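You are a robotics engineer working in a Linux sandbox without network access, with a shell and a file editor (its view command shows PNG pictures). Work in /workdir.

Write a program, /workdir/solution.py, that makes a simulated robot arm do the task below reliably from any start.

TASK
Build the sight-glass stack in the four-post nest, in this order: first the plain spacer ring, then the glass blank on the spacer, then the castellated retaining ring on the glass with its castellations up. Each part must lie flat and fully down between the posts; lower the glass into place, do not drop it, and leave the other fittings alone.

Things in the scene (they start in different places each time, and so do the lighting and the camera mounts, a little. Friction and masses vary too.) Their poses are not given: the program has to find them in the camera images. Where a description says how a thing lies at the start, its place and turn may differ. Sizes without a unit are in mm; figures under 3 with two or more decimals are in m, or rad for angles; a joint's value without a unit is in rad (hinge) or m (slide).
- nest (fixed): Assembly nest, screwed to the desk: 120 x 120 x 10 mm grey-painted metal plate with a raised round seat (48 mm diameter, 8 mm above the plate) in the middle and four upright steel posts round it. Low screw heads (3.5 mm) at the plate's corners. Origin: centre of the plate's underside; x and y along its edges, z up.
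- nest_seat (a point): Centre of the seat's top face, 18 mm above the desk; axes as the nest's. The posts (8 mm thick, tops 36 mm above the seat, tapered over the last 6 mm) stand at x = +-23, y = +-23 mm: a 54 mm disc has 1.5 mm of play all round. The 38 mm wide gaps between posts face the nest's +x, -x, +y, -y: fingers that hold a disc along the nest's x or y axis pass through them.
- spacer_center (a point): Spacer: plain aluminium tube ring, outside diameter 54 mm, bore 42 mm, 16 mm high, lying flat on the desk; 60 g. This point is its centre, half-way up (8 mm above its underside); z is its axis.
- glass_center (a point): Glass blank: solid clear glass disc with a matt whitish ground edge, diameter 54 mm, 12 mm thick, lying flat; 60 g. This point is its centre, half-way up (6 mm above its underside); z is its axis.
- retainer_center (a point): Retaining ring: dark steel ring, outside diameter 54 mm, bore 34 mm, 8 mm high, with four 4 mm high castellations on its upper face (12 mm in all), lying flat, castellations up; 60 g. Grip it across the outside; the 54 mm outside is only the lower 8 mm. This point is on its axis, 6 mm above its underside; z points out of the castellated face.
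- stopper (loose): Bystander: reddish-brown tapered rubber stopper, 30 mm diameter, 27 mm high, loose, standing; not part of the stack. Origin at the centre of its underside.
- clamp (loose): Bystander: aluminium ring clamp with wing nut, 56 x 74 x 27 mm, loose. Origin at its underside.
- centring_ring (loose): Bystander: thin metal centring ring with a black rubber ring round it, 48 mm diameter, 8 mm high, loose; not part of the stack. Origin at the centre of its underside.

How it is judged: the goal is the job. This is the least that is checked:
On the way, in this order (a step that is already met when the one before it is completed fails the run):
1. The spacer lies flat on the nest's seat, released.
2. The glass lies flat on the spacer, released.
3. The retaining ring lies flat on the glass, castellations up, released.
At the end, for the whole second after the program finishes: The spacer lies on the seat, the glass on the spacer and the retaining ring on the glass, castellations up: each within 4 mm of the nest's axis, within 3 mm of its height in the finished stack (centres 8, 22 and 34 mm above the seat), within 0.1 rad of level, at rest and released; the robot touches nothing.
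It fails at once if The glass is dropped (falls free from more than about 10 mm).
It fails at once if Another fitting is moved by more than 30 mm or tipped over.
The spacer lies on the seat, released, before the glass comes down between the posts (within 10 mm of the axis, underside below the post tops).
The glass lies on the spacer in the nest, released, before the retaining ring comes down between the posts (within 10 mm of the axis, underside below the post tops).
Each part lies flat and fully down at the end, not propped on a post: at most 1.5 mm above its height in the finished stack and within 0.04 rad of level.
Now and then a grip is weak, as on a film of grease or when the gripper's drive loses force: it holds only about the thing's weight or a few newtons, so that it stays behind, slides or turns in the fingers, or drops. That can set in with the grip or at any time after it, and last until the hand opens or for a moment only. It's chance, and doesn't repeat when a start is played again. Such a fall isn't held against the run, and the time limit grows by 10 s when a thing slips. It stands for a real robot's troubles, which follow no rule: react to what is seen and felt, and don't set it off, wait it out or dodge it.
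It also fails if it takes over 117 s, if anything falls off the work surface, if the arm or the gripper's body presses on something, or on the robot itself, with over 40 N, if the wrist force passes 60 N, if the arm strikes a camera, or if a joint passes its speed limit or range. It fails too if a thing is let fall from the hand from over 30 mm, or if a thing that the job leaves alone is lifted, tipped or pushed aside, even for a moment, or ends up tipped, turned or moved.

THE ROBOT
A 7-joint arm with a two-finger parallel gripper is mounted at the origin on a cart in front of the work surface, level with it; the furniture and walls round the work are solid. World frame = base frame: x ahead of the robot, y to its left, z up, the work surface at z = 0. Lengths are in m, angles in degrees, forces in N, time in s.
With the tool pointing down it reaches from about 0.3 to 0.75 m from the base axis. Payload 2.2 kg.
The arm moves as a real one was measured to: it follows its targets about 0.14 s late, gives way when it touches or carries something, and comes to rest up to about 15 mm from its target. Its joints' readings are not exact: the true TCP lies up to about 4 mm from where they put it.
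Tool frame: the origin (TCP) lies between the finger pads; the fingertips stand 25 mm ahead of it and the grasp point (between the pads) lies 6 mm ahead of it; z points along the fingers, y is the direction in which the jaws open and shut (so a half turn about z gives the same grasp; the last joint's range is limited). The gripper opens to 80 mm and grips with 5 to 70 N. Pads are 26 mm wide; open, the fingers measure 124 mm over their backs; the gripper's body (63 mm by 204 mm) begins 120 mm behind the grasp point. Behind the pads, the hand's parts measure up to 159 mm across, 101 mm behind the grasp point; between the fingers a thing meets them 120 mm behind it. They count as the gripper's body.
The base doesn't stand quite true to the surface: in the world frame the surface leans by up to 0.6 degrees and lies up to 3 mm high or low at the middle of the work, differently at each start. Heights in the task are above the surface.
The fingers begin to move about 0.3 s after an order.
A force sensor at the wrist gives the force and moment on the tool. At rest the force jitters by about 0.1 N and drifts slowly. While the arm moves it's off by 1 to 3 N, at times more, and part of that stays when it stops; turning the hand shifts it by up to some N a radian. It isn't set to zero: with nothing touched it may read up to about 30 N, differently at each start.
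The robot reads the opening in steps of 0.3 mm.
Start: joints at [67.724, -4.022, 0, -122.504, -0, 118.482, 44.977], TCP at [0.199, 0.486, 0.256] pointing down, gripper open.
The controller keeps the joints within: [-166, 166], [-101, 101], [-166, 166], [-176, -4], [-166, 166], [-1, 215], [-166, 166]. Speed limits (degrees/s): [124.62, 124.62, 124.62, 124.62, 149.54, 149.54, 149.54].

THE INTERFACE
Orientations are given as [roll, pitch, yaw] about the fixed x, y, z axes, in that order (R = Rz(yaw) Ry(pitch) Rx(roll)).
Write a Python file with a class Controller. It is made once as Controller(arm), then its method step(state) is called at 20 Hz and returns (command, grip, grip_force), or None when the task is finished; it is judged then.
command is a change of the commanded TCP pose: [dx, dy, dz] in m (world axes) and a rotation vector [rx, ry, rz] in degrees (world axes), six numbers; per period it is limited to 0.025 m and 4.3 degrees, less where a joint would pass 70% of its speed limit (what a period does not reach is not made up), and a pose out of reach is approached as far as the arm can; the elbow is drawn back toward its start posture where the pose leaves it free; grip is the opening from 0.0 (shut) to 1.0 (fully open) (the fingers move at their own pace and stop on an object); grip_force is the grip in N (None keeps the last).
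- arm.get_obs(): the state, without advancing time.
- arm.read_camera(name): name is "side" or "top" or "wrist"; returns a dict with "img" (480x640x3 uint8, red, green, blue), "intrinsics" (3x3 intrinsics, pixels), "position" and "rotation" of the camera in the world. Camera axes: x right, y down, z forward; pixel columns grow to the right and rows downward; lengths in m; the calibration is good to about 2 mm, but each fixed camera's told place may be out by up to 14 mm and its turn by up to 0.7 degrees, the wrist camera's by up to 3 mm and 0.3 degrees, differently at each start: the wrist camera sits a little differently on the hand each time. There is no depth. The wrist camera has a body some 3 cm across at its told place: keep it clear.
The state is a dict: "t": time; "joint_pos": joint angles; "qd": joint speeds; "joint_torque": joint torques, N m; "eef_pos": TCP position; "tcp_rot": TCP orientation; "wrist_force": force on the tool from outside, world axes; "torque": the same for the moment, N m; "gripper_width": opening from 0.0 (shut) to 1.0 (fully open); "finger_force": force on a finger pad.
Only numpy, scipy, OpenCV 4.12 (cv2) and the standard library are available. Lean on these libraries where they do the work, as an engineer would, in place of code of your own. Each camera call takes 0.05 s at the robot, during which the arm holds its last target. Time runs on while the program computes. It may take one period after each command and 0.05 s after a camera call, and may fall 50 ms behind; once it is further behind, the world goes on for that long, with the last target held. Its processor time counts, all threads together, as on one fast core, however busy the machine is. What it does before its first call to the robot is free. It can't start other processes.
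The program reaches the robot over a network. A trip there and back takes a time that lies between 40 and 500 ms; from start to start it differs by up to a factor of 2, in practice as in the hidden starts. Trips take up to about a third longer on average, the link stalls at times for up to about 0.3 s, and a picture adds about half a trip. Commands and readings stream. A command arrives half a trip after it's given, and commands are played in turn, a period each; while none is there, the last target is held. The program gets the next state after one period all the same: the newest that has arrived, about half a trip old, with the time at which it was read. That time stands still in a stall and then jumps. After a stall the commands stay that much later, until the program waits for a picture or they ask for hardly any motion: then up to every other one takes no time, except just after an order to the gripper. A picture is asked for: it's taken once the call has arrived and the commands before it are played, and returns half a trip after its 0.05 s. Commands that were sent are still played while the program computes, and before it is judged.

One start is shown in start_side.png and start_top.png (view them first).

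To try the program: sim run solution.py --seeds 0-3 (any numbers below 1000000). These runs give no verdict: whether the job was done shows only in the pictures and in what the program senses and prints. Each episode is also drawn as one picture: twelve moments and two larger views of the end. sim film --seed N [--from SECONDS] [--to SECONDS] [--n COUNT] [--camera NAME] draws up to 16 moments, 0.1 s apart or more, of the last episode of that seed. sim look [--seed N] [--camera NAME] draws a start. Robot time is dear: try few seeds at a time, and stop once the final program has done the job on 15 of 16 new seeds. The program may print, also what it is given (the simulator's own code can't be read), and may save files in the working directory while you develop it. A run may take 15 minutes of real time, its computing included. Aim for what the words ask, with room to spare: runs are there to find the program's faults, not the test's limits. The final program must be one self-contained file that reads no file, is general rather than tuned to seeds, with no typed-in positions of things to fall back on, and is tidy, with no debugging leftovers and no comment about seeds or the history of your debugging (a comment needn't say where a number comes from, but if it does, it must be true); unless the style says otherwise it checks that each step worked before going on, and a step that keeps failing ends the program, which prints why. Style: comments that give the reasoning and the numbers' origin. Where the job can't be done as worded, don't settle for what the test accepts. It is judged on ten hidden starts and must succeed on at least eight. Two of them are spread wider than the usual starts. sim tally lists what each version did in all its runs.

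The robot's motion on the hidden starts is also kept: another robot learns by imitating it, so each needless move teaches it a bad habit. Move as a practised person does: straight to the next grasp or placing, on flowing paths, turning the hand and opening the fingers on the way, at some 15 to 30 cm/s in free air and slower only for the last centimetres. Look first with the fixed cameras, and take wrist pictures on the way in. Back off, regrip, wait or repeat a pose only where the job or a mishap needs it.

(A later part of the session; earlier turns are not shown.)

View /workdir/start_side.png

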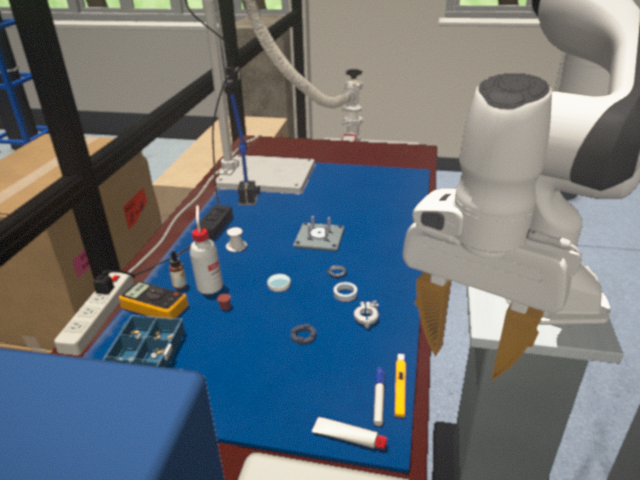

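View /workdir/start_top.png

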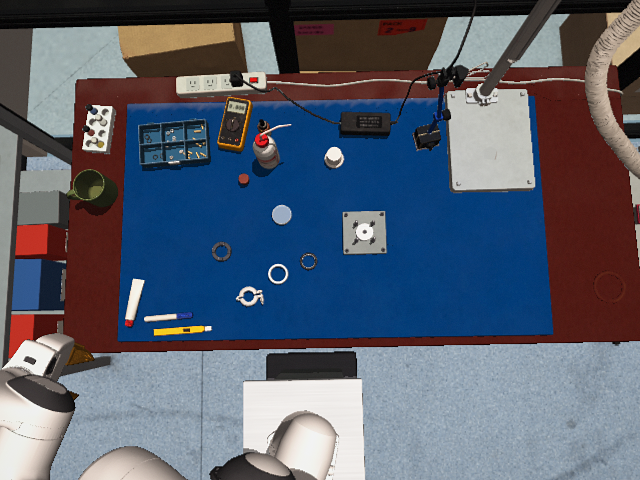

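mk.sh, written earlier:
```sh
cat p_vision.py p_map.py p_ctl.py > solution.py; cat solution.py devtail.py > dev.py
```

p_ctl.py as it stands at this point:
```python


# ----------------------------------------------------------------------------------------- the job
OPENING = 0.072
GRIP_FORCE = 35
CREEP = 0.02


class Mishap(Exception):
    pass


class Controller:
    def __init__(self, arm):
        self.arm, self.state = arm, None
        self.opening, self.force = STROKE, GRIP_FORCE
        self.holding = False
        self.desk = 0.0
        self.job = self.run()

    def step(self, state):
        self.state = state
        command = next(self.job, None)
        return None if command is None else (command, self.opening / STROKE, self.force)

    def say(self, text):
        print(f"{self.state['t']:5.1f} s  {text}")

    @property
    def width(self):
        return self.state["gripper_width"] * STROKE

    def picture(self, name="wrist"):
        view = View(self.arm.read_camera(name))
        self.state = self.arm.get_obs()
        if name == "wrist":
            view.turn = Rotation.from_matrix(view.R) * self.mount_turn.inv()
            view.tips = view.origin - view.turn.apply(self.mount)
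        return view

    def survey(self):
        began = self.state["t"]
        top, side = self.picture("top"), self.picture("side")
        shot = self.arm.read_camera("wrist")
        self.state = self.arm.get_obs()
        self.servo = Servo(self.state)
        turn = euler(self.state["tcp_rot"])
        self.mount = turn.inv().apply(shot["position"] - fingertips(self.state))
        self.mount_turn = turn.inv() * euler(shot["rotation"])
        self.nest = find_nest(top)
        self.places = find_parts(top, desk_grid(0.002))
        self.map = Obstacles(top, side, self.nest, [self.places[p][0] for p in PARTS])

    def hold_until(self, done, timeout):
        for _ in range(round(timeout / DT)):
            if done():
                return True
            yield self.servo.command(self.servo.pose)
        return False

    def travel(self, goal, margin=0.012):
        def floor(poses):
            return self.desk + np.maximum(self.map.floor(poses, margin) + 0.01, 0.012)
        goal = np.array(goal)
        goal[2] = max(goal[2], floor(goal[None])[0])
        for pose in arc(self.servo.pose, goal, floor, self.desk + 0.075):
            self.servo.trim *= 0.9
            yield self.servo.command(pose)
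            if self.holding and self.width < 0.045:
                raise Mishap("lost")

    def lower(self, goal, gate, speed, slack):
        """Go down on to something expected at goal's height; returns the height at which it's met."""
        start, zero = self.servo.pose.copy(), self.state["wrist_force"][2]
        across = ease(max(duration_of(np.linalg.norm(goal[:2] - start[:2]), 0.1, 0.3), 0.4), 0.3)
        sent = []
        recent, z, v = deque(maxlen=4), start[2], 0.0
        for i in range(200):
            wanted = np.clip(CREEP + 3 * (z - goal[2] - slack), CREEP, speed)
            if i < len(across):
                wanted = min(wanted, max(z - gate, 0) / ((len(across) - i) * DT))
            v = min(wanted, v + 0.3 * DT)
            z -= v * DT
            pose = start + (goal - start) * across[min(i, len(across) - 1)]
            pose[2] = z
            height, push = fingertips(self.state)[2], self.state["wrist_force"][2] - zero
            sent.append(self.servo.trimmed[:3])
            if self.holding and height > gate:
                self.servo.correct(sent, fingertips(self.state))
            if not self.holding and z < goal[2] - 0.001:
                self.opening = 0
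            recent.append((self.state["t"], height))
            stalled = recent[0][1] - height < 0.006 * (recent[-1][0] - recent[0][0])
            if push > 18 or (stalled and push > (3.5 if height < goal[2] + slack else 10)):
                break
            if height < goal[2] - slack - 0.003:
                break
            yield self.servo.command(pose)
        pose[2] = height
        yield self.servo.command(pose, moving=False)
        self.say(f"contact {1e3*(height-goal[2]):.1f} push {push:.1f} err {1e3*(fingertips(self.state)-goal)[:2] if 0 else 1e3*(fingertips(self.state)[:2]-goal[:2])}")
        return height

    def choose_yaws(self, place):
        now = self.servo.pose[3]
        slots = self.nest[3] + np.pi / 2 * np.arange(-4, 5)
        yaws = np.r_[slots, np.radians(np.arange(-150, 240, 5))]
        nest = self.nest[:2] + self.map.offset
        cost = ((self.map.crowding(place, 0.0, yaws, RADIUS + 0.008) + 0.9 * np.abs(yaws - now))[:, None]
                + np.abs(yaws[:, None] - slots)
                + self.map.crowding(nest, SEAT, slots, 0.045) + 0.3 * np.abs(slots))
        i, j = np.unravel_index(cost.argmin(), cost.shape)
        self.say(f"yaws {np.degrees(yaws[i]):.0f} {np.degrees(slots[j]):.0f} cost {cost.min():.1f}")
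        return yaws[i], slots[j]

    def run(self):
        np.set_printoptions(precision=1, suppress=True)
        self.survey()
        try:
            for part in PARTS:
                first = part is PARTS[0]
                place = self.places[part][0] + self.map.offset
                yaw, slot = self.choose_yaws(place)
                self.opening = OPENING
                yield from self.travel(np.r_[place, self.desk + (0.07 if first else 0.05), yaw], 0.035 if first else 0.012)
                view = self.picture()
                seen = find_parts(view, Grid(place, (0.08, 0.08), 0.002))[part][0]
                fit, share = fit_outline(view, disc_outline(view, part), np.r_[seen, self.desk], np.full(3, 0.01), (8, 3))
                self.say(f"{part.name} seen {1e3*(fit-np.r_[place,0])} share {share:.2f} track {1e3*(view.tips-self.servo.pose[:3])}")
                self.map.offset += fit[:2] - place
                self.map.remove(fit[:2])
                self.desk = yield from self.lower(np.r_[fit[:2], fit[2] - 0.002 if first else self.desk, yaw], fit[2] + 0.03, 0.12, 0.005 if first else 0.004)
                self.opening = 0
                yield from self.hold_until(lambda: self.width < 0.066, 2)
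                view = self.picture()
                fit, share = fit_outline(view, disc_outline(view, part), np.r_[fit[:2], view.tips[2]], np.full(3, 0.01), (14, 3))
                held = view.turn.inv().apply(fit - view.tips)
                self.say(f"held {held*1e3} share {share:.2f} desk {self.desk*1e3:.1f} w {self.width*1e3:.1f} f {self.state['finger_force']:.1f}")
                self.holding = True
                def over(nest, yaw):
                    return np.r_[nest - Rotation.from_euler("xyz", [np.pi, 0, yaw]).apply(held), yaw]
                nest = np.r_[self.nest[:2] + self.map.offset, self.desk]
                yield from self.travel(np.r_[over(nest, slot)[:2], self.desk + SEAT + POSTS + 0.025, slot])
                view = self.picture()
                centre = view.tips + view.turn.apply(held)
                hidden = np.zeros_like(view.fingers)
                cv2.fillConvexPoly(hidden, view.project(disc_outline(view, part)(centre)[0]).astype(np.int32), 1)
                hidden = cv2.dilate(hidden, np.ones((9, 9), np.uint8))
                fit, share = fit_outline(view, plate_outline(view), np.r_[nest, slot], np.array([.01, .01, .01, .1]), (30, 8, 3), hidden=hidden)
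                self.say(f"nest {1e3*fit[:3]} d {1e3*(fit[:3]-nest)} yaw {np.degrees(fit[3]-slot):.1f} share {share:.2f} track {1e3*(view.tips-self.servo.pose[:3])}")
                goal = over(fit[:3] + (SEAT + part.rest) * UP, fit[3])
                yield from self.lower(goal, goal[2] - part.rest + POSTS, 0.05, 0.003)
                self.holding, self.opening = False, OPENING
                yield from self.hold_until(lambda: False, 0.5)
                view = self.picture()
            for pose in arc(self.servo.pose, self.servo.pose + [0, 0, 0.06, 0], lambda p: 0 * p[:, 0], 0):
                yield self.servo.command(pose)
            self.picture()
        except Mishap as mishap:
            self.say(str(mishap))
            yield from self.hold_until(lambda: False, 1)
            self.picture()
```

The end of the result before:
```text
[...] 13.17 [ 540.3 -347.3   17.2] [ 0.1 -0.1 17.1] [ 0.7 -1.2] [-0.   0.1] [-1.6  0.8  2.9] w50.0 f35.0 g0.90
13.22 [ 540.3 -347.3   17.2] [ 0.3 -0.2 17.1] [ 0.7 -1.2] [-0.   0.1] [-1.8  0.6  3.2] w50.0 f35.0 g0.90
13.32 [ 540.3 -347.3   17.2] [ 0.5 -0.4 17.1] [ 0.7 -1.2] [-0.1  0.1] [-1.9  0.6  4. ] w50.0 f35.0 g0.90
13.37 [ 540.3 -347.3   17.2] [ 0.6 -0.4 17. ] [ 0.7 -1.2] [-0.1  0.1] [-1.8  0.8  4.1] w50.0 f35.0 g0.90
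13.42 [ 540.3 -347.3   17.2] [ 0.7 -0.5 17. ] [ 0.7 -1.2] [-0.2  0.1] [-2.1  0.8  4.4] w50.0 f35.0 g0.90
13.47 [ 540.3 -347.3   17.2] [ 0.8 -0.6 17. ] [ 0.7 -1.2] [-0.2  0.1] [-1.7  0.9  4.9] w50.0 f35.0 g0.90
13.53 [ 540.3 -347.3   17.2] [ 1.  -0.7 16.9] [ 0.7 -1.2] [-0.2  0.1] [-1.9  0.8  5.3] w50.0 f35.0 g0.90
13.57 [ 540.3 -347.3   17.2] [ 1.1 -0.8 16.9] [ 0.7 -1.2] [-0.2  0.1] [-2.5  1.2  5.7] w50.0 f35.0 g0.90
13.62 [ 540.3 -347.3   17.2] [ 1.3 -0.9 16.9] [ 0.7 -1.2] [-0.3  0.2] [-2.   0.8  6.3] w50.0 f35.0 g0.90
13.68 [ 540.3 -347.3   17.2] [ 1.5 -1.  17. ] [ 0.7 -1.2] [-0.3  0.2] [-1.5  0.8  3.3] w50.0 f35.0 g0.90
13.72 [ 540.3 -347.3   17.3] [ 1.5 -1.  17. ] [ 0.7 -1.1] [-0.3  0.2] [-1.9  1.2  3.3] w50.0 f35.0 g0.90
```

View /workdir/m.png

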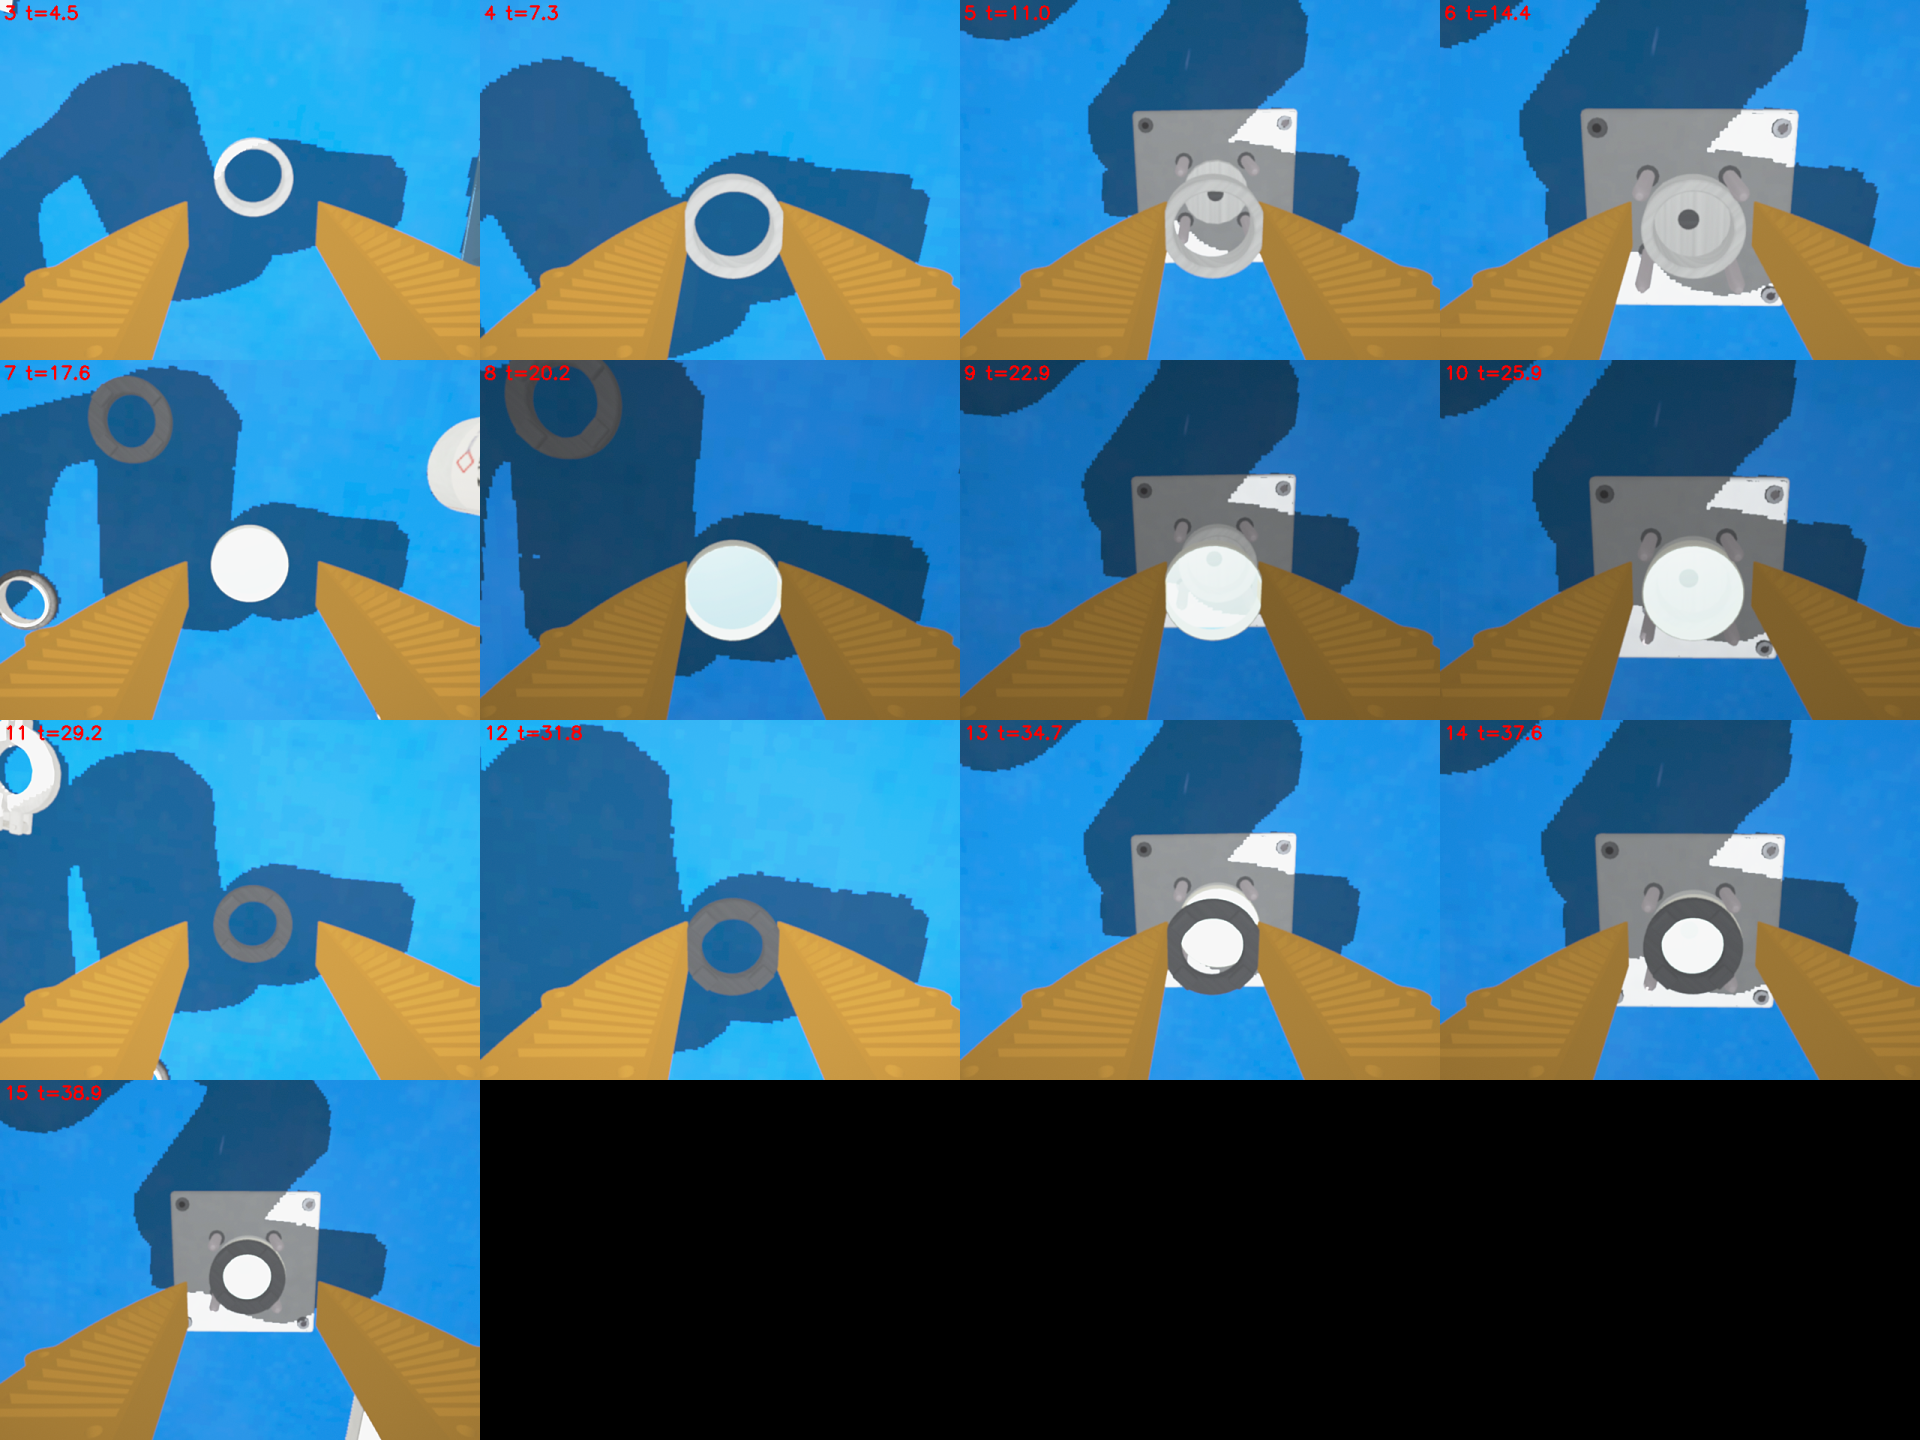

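```bash
cd /workdir; sed -i 's/push > (3.5 if/push > (2.5 if/' p_ctl.py; sh mk.sh; time sim run dev.py --seeds 1,2,5,17,23,41
```

```text
seed 1: ran (35.32 s, 0.07 s of it while the program computed)
  peaks (forces smoothed over 0.04 s; joint_speed as a share of its limit): {'wrist_N': 13.35, 'joint_speed': 0.44}
  printed:
      1.1 s  yaws 31 31 cost 0.7
      4.4 s  spacer seen [  9.7 -15.7   3.9] share 1.00 track [-2.1 -0.9 -0.5]
      6.4 s  contact -0.5 push 4.9 err [ 0.9 -0.1]
      6.9 s  held [-3.  -2.4 -0.3] share 1.00 desk 1.4 w 50.2 f 37.0
      8.7 s  nest [ 625.8 -164.4    0.3] d [ 2.4 -2.5 -1.1] yaw 0.1 share 1.00 track [-6.5  0.6 -3.1]
     10.7 s  contact 0.9 push 4.0 err [ 1.1 -0.5]
     11.7 s  yaws 31 31 cost 0.2
     14.6 s  glass seen [0.3 0.7 3.4] share 1.00 track [-1.8  2.8 -1.1]
     16.4 s  contact -0.4 push 5.4 err [-1.8 -0.1]
     17.0 s  held [-0.6 -2.3 -0.1] share 1.00 desk 0.9 w 50.5 f 36.2
     19.5 s  nest [ 625.8 -164.3    0.2] d [ 2.1 -3.2 -0.7] yaw 0.1 share 1.00 track [-4.3 -2.8 -1.4]
     21.2 s  contact 0.8 push 3.7 err [0.6 0.1]
     22.1 s  yaws 200 121 cost 6.4
     25.9 s  retainer seen [ 6.7 -3.8  1.1] share 1.00 track [-1.3  1.   5.8]
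     27.6 s  contact -0.4 push 3.9 err [-1.7  0.6]
     28.3 s  held [ 0.5 -2.3 -0.1] share 0.86 desk 0.5 w 49.4 f 36.7
     30.5 s  nest [ 627.4 -168.3    0.3] d [-3.  -3.4 -0.2] yaw 0.1 share 1.00 track [ 0.7 -1.3 -1.8]
     31.8 s  contact 0.6 push 6.3 err [-0.3  0.3]
    saved /workdir/d/r_36251_218742.pkl
seed 2: ran (37.31 s, 0.07 s of it while the program computed)
  peaks (forces smoothed over 0.04 s; joint_speed as a share of its limit): {'wrist_N': 12.17, 'joint_speed': 0.34}
  printed:
      1.0 s  yaws 15 -28 cost 1.7
      4.3 s  spacer seen [-14.5  -5.6   3.5] share 0.98 track [-1.  -3.3 -4.2]
      6.0 s  contact 1.7 push 4.3 err [-1.7 -1.1]
      6.9 s  held [-0.5  0.3  1. ] share 0.98 desk 3.2 w 50.2 f 35.5
      9.6 s  nest [ 400.2 -236.8   -2. ] d [ 3.7  2.4 -5.2] yaw 0.2 share 1.00 track [-1.9 -1.5  0.1]
     11.7 s  contact 0.2 push 3.2 err [ 0.2 -0.9]
     12.7 s  yaws -28 -28 cost 0.2
     15.9 s  glass seen [1.3 1.1 5.2] share 1.00 track [-1.   1.5 -1.3]
     17.8 s  contact -0.2 push 5.6 err [0.3 0.6]
     18.4 s  held [-0.7  0.4 -0.1] share 1.00 desk 2.9 w 51.0 f 9.5
     21.2 s  nest [ 400.4 -236.9   -2. ] d [ 2.5  1.2 -4.9] yaw 0.3 share 1.00 track [-3.8 -0.2  0.8]
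     23.5 s  contact -3.2 push 11.2 err [ 0.6 -0.8]
     24.4 s  yaws -28 -28 cost 0.2
     27.4 s  retainer seen [0.4 0.8 1.4] share 1.00 track [-0.1  1.8 -0.4]
     29.2 s  contact -1.7 push 4.1 err [ 0.1 -0.1]
     29.7 s  held [-1.2  0.4  0.2] share 0.88 desk 1.3 w 47.1 f 35.2
     32.3 s  nest [ 400.4 -237.    -2. ] d [ 2.1  0.3 -3.3] yaw 0.3 share 1.00 track [-4.3 -0.1  0.4]
     33.8 s  contact 0.4 push 2.6 err [ 0.2 -0.2]
    saved /workdir/d/r_34190_218790.pkl
seed 5: ran (36.46 s, 0.15 s of it while the program computed)
  peaks (forces smoothed over 0.04 s; joint_speed as a share of its limit): {'wrist_N': 11.22, 'joint_speed': 0.3}
  printed:
      1.5 s  yaws 75 75 cost 0.5
      5.0 s  spacer seen [4.4 3.6 2.4] share 1.00 track [-1.4 -2.2 -2.8]
      7.0 s  contact 0.6 push 8.2 err [-1.9  0. ]
      7.8 s  held [-0.6  0.3 -0. ] share 1.00 desk 0.9 w 50.2 f 37.1
      9.6 s  nest [ 567.7 -135.9   -1.9] d [ 3.  -2.1 -2.8] yaw 0.5 share 1.00 track [-3.6 -3.3  0.1]
     11.6 s  contact 1.8 push 3.0 err [ 0.6 -0.4]
     12.7 s  yaws 75 75 cost 0.4
     15.4 s  glass seen [-1.6 -0.5  2.8] share 1.00 track [-0.8  1.4  0.7]
     17.2 s  contact 0.7 push 6.7 err [-2.3 -1.4]
     17.9 s  held [-0.1  0.5  0.6] share 1.00 desk 1.6 w 50.5 f 36.1
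     20.2 s  nest [ 567.6 -135.9   -1.8] d [ 4.5 -1.7 -3.4] yaw 0.5 share 1.00 track [-4.4 -1.6 -1.7]
     21.9 s  contact 1.2 push 3.5 err [ 1.5 -0.8]
     23.0 s  yaws 70 75 cost 0.6
     26.0 s  retainer seen [-0.8  1.5  1.5] share 1.00 track [-1.8  2.2 -1.3]
     27.4 s  contact 2.1 push 3.0 err [-1.6 -1.2]
     28.5 s  held [-0.2  0.5  2.7] share 0.84 desk 3.7 w 49.4 f 35.6
     31.1 s  nest [ 567.7 -135.9   -1.9] d [ 5.4 -3.1 -5.6] yaw 0.5 share 1.00 track [-3.6 -2.7 -0.7]
     32.7 s  contact -0.5 push 3.0 err [ 1.1 -0.5]
    saved /workdir/d/r_33213_218756.pkl
seed 17: ran (39.38 s, 0.07 s of it while the program computed)
  peaks (forces smoothed over 0.04 s; joint_speed as a share of its limit): {'wrist_N': 14.0, 'joint_speed': 0.58}
  printed:
      1.6 s  yaws 81 81 cost 0.6
      3.9 s  spacer seen [14.2 -8.1  8.7] share 1.00 track [-0.1 -3.5 -3.1]
      5.9 s  contact -0.8 push 5.4 err [-0.5 -2.8]
      6.7 s  held [ 0.5 -0.7 -1.8] share 1.00 desk 5.9 w 50.2 f 36.6
     10.4 s  nest [ 504.4 -343.5    2.2] d [ 3.8 -2.9 -3.7] yaw -0.2 share 1.00 track [-5.5  0.6 -1.2]
     12.6 s  contact 0.4 push 4.1 err [ 1.5 -1.3]
     13.7 s  yaws 81 81 cost 0.4
     17.1 s  glass seen [1.4 0.9 6.7] share 1.00 track [-1.6  1.6  0.5]
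     19.0 s  contact -2.3 push 2.7 err [ 1.9 -0.5]
     19.6 s  held [-0.5 -0.7 -1.9] share 1.00 desk 3.6 w 50.5 f 36.2
     22.5 s  nest [ 504.4 -343.4    2.1] d [ 2.4 -3.8 -1.5] yaw -0.1 share 1.00 track [-5.6  0.2 -1. ]
     24.2 s  contact 0.5 push 3.1 err [ 0.6 -0.6]
     25.3 s  yaws -5 -9 cost 3.2
     28.4 s  retainer seen [ 2.4 -0.8  5.9] share 1.00 track [-0.7  1.7 -2.5]
     30.3 s  contact 1.2 push 3.9 err [-0.7 -1.4]
     31.2 s  held [-0.1 -0.7 -1.2] share 0.84 desk 4.8 w 49.4 f 35.2
     34.0 s  nest [ 506.2 -344.5    1.8] d [ 1.7 -4.1 -3. ] yaw -0.1 share 1.00 track [-4.1 -1.4 -1.7]
     35.5 s  contact -0.1 push 3.7 err [0.5 0.2]
    saved /workdir/d/r_34488_218770.pkl
seed 23: ran (34.79 s, 0.07 s of it while the program computed)
  peaks (forces smoothed over 0.04 s; joint_speed as a share of its limit): {'wrist_N': 10.76, 'joint_speed': 0.25}
  printed:
      1.4 s  yaws 63 63 cost 0.4
      4.1 s  spacer seen [-3.8  8.2  7.6] share 1.00 track [-0.1 -4.3 -4.2]
      6.2 s  contact -3.0 push 2.8 err [ 2.  -2.7]
      6.8 s  held [ 0.7  0.  -3.1] share 1.00 desk 2.6 w 50.0 f 36.4
      9.8 s  nest [ 559.1 -157.     6.7] d [ 6.1 -0.8  4.1] yaw 0.0 share 1.00 track [-4.3 -2.6 -1.1]
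     11.9 s  contact 1.6 push 3.8 err [ 1.3 -0.7]
     13.1 s  yaws 63 63 cost 0.5
     15.6 s  glass seen [ 3.3  0.9 10.5] share 1.00 track [-0.6  3.2  0.1]
     17.5 s  contact 1.3 push 4.2 err [-0.9  0. ]
     18.2 s  held [-1.1  0.  -3.9] share 1.00 desk 4.0 w 50.5 f 35.9
     20.2 s  nest [ 559.  -157.1    6.7] d [ 2.8 -1.9  2.7] yaw 0.0 share 1.00 track [-3.8 -2.  -2.1]
     21.9 s  contact 2.3 push 2.8 err [0.2 0.3]
     23.0 s  yaws 63 63 cost 0.3
     25.2 s  retainer seen [ 0.6 -0.5  7.5] share 0.99 track [-1.3  3.7 -2.1]
     27.0 s  contact 1.3 push 3.0 err [-1.5  2.9]
     27.6 s  held [-2.6  0.  -2.1] share 0.86 desk 5.2 w 49.4 f 35.9
     29.6 s  nest [ 559.  -157.2    6.6] d [ 2.2 -1.4  1.4] yaw 0.0 share 1.00 track [-1.  -3.2 -2.7]
     30.9 s  contact 2.8 push 2.8 err [0.2 0.6]
    saved /workdir/d/r_33266_218909.pkl
seed 41: ran (36.04 s, 0.06 s of it while the program computed)
  peaks (forces smoothed over 0.04 s; joint_speed as a share of its limit): {'wrist_N': 8.36, 'joint_speed': 0.27}
  printed:
      1.2 s  yaws 23 23 cost 0.8
      4.1 s  spacer seen [14.1 -5.4  4.2] share 1.00 track [ 0.7 -5.3 -5.8]
      6.0 s  contact -1.6 push 3.3 err [-0.6 -1.7]
      6.7 s  held [-0.7 -0.2 -2.5] share 1.00 desk 0.6 w 50.2 f 36.4
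     10.0 s  nest [ 556.2 -275.4    7.5] d [ 1.4 -1.   6.9] yaw 0.0 share 1.00 track [-5.2 -2.  -1.6]
     11.9 s  contact 0.9 push 3.2 err [ 0.8 -0.7]
     12.8 s  yaws 23 23 cost 0.1
     15.3 s  glass seen [ 0.2 -0.   8. ] share 1.00 track [-0.4  4.  -0.7]
     16.8 s  contact 3.3 push 3.9 err [-2.   1.1]
     17.6 s  held [ 0.7 -0.2 -2.2] share 1.00 desk 3.9 w 50.2 f 35.0
     19.7 s  nest [ 556.2 -275.4    7.5] d [ 1.2 -1.   3.6] yaw 0.1 share 1.00 track [-4.  -1.  -1.4]
     21.4 s  contact 1.2 push 3.9 err [ 1.  -0.4]
     22.4 s  yaws 5 23 cost 2.4
     25.4 s  retainer seen [0.7 0.3 5.4] share 0.99 track [-2.   2.7  4.8]
     27.1 s  contact -0.8 push 2.9 err [-1.9  0.6]
     27.9 s  held [ 0.5 -0.1 -1.8] share 0.88 desk 3.2 w 49.4 f 35.7
     31.2 s  nest [ 556.2 -275.4    7.5] d [ 0.5 -1.3  4.4] yaw 0.0 share 1.00 track [-3.9 -2.  -1.6]
     32.5 s  contact 0.3 push 3.0 err [ 0.2 -0.2]
    saved /workdir/d/r_32809_218921.pkl
seed 1 drawn, picture: /workdir/pics/film_10_1.png
seed 2 drawn, picture: /workdir/pics/film_10_2.png
seed 5 drawn, picture: /workdir/pics/film_10_5.png
seed 17 drawn, picture: /workdir/pics/film_10_17.png
seed 23 drawn, picture: /workdir/pics/film_10_23.png
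seed 41 drawn, picture: /workdir/pics/film_10_41.png
6 run

real	6m3.881s
user	0m0.082s
sys	0m0.027s
```

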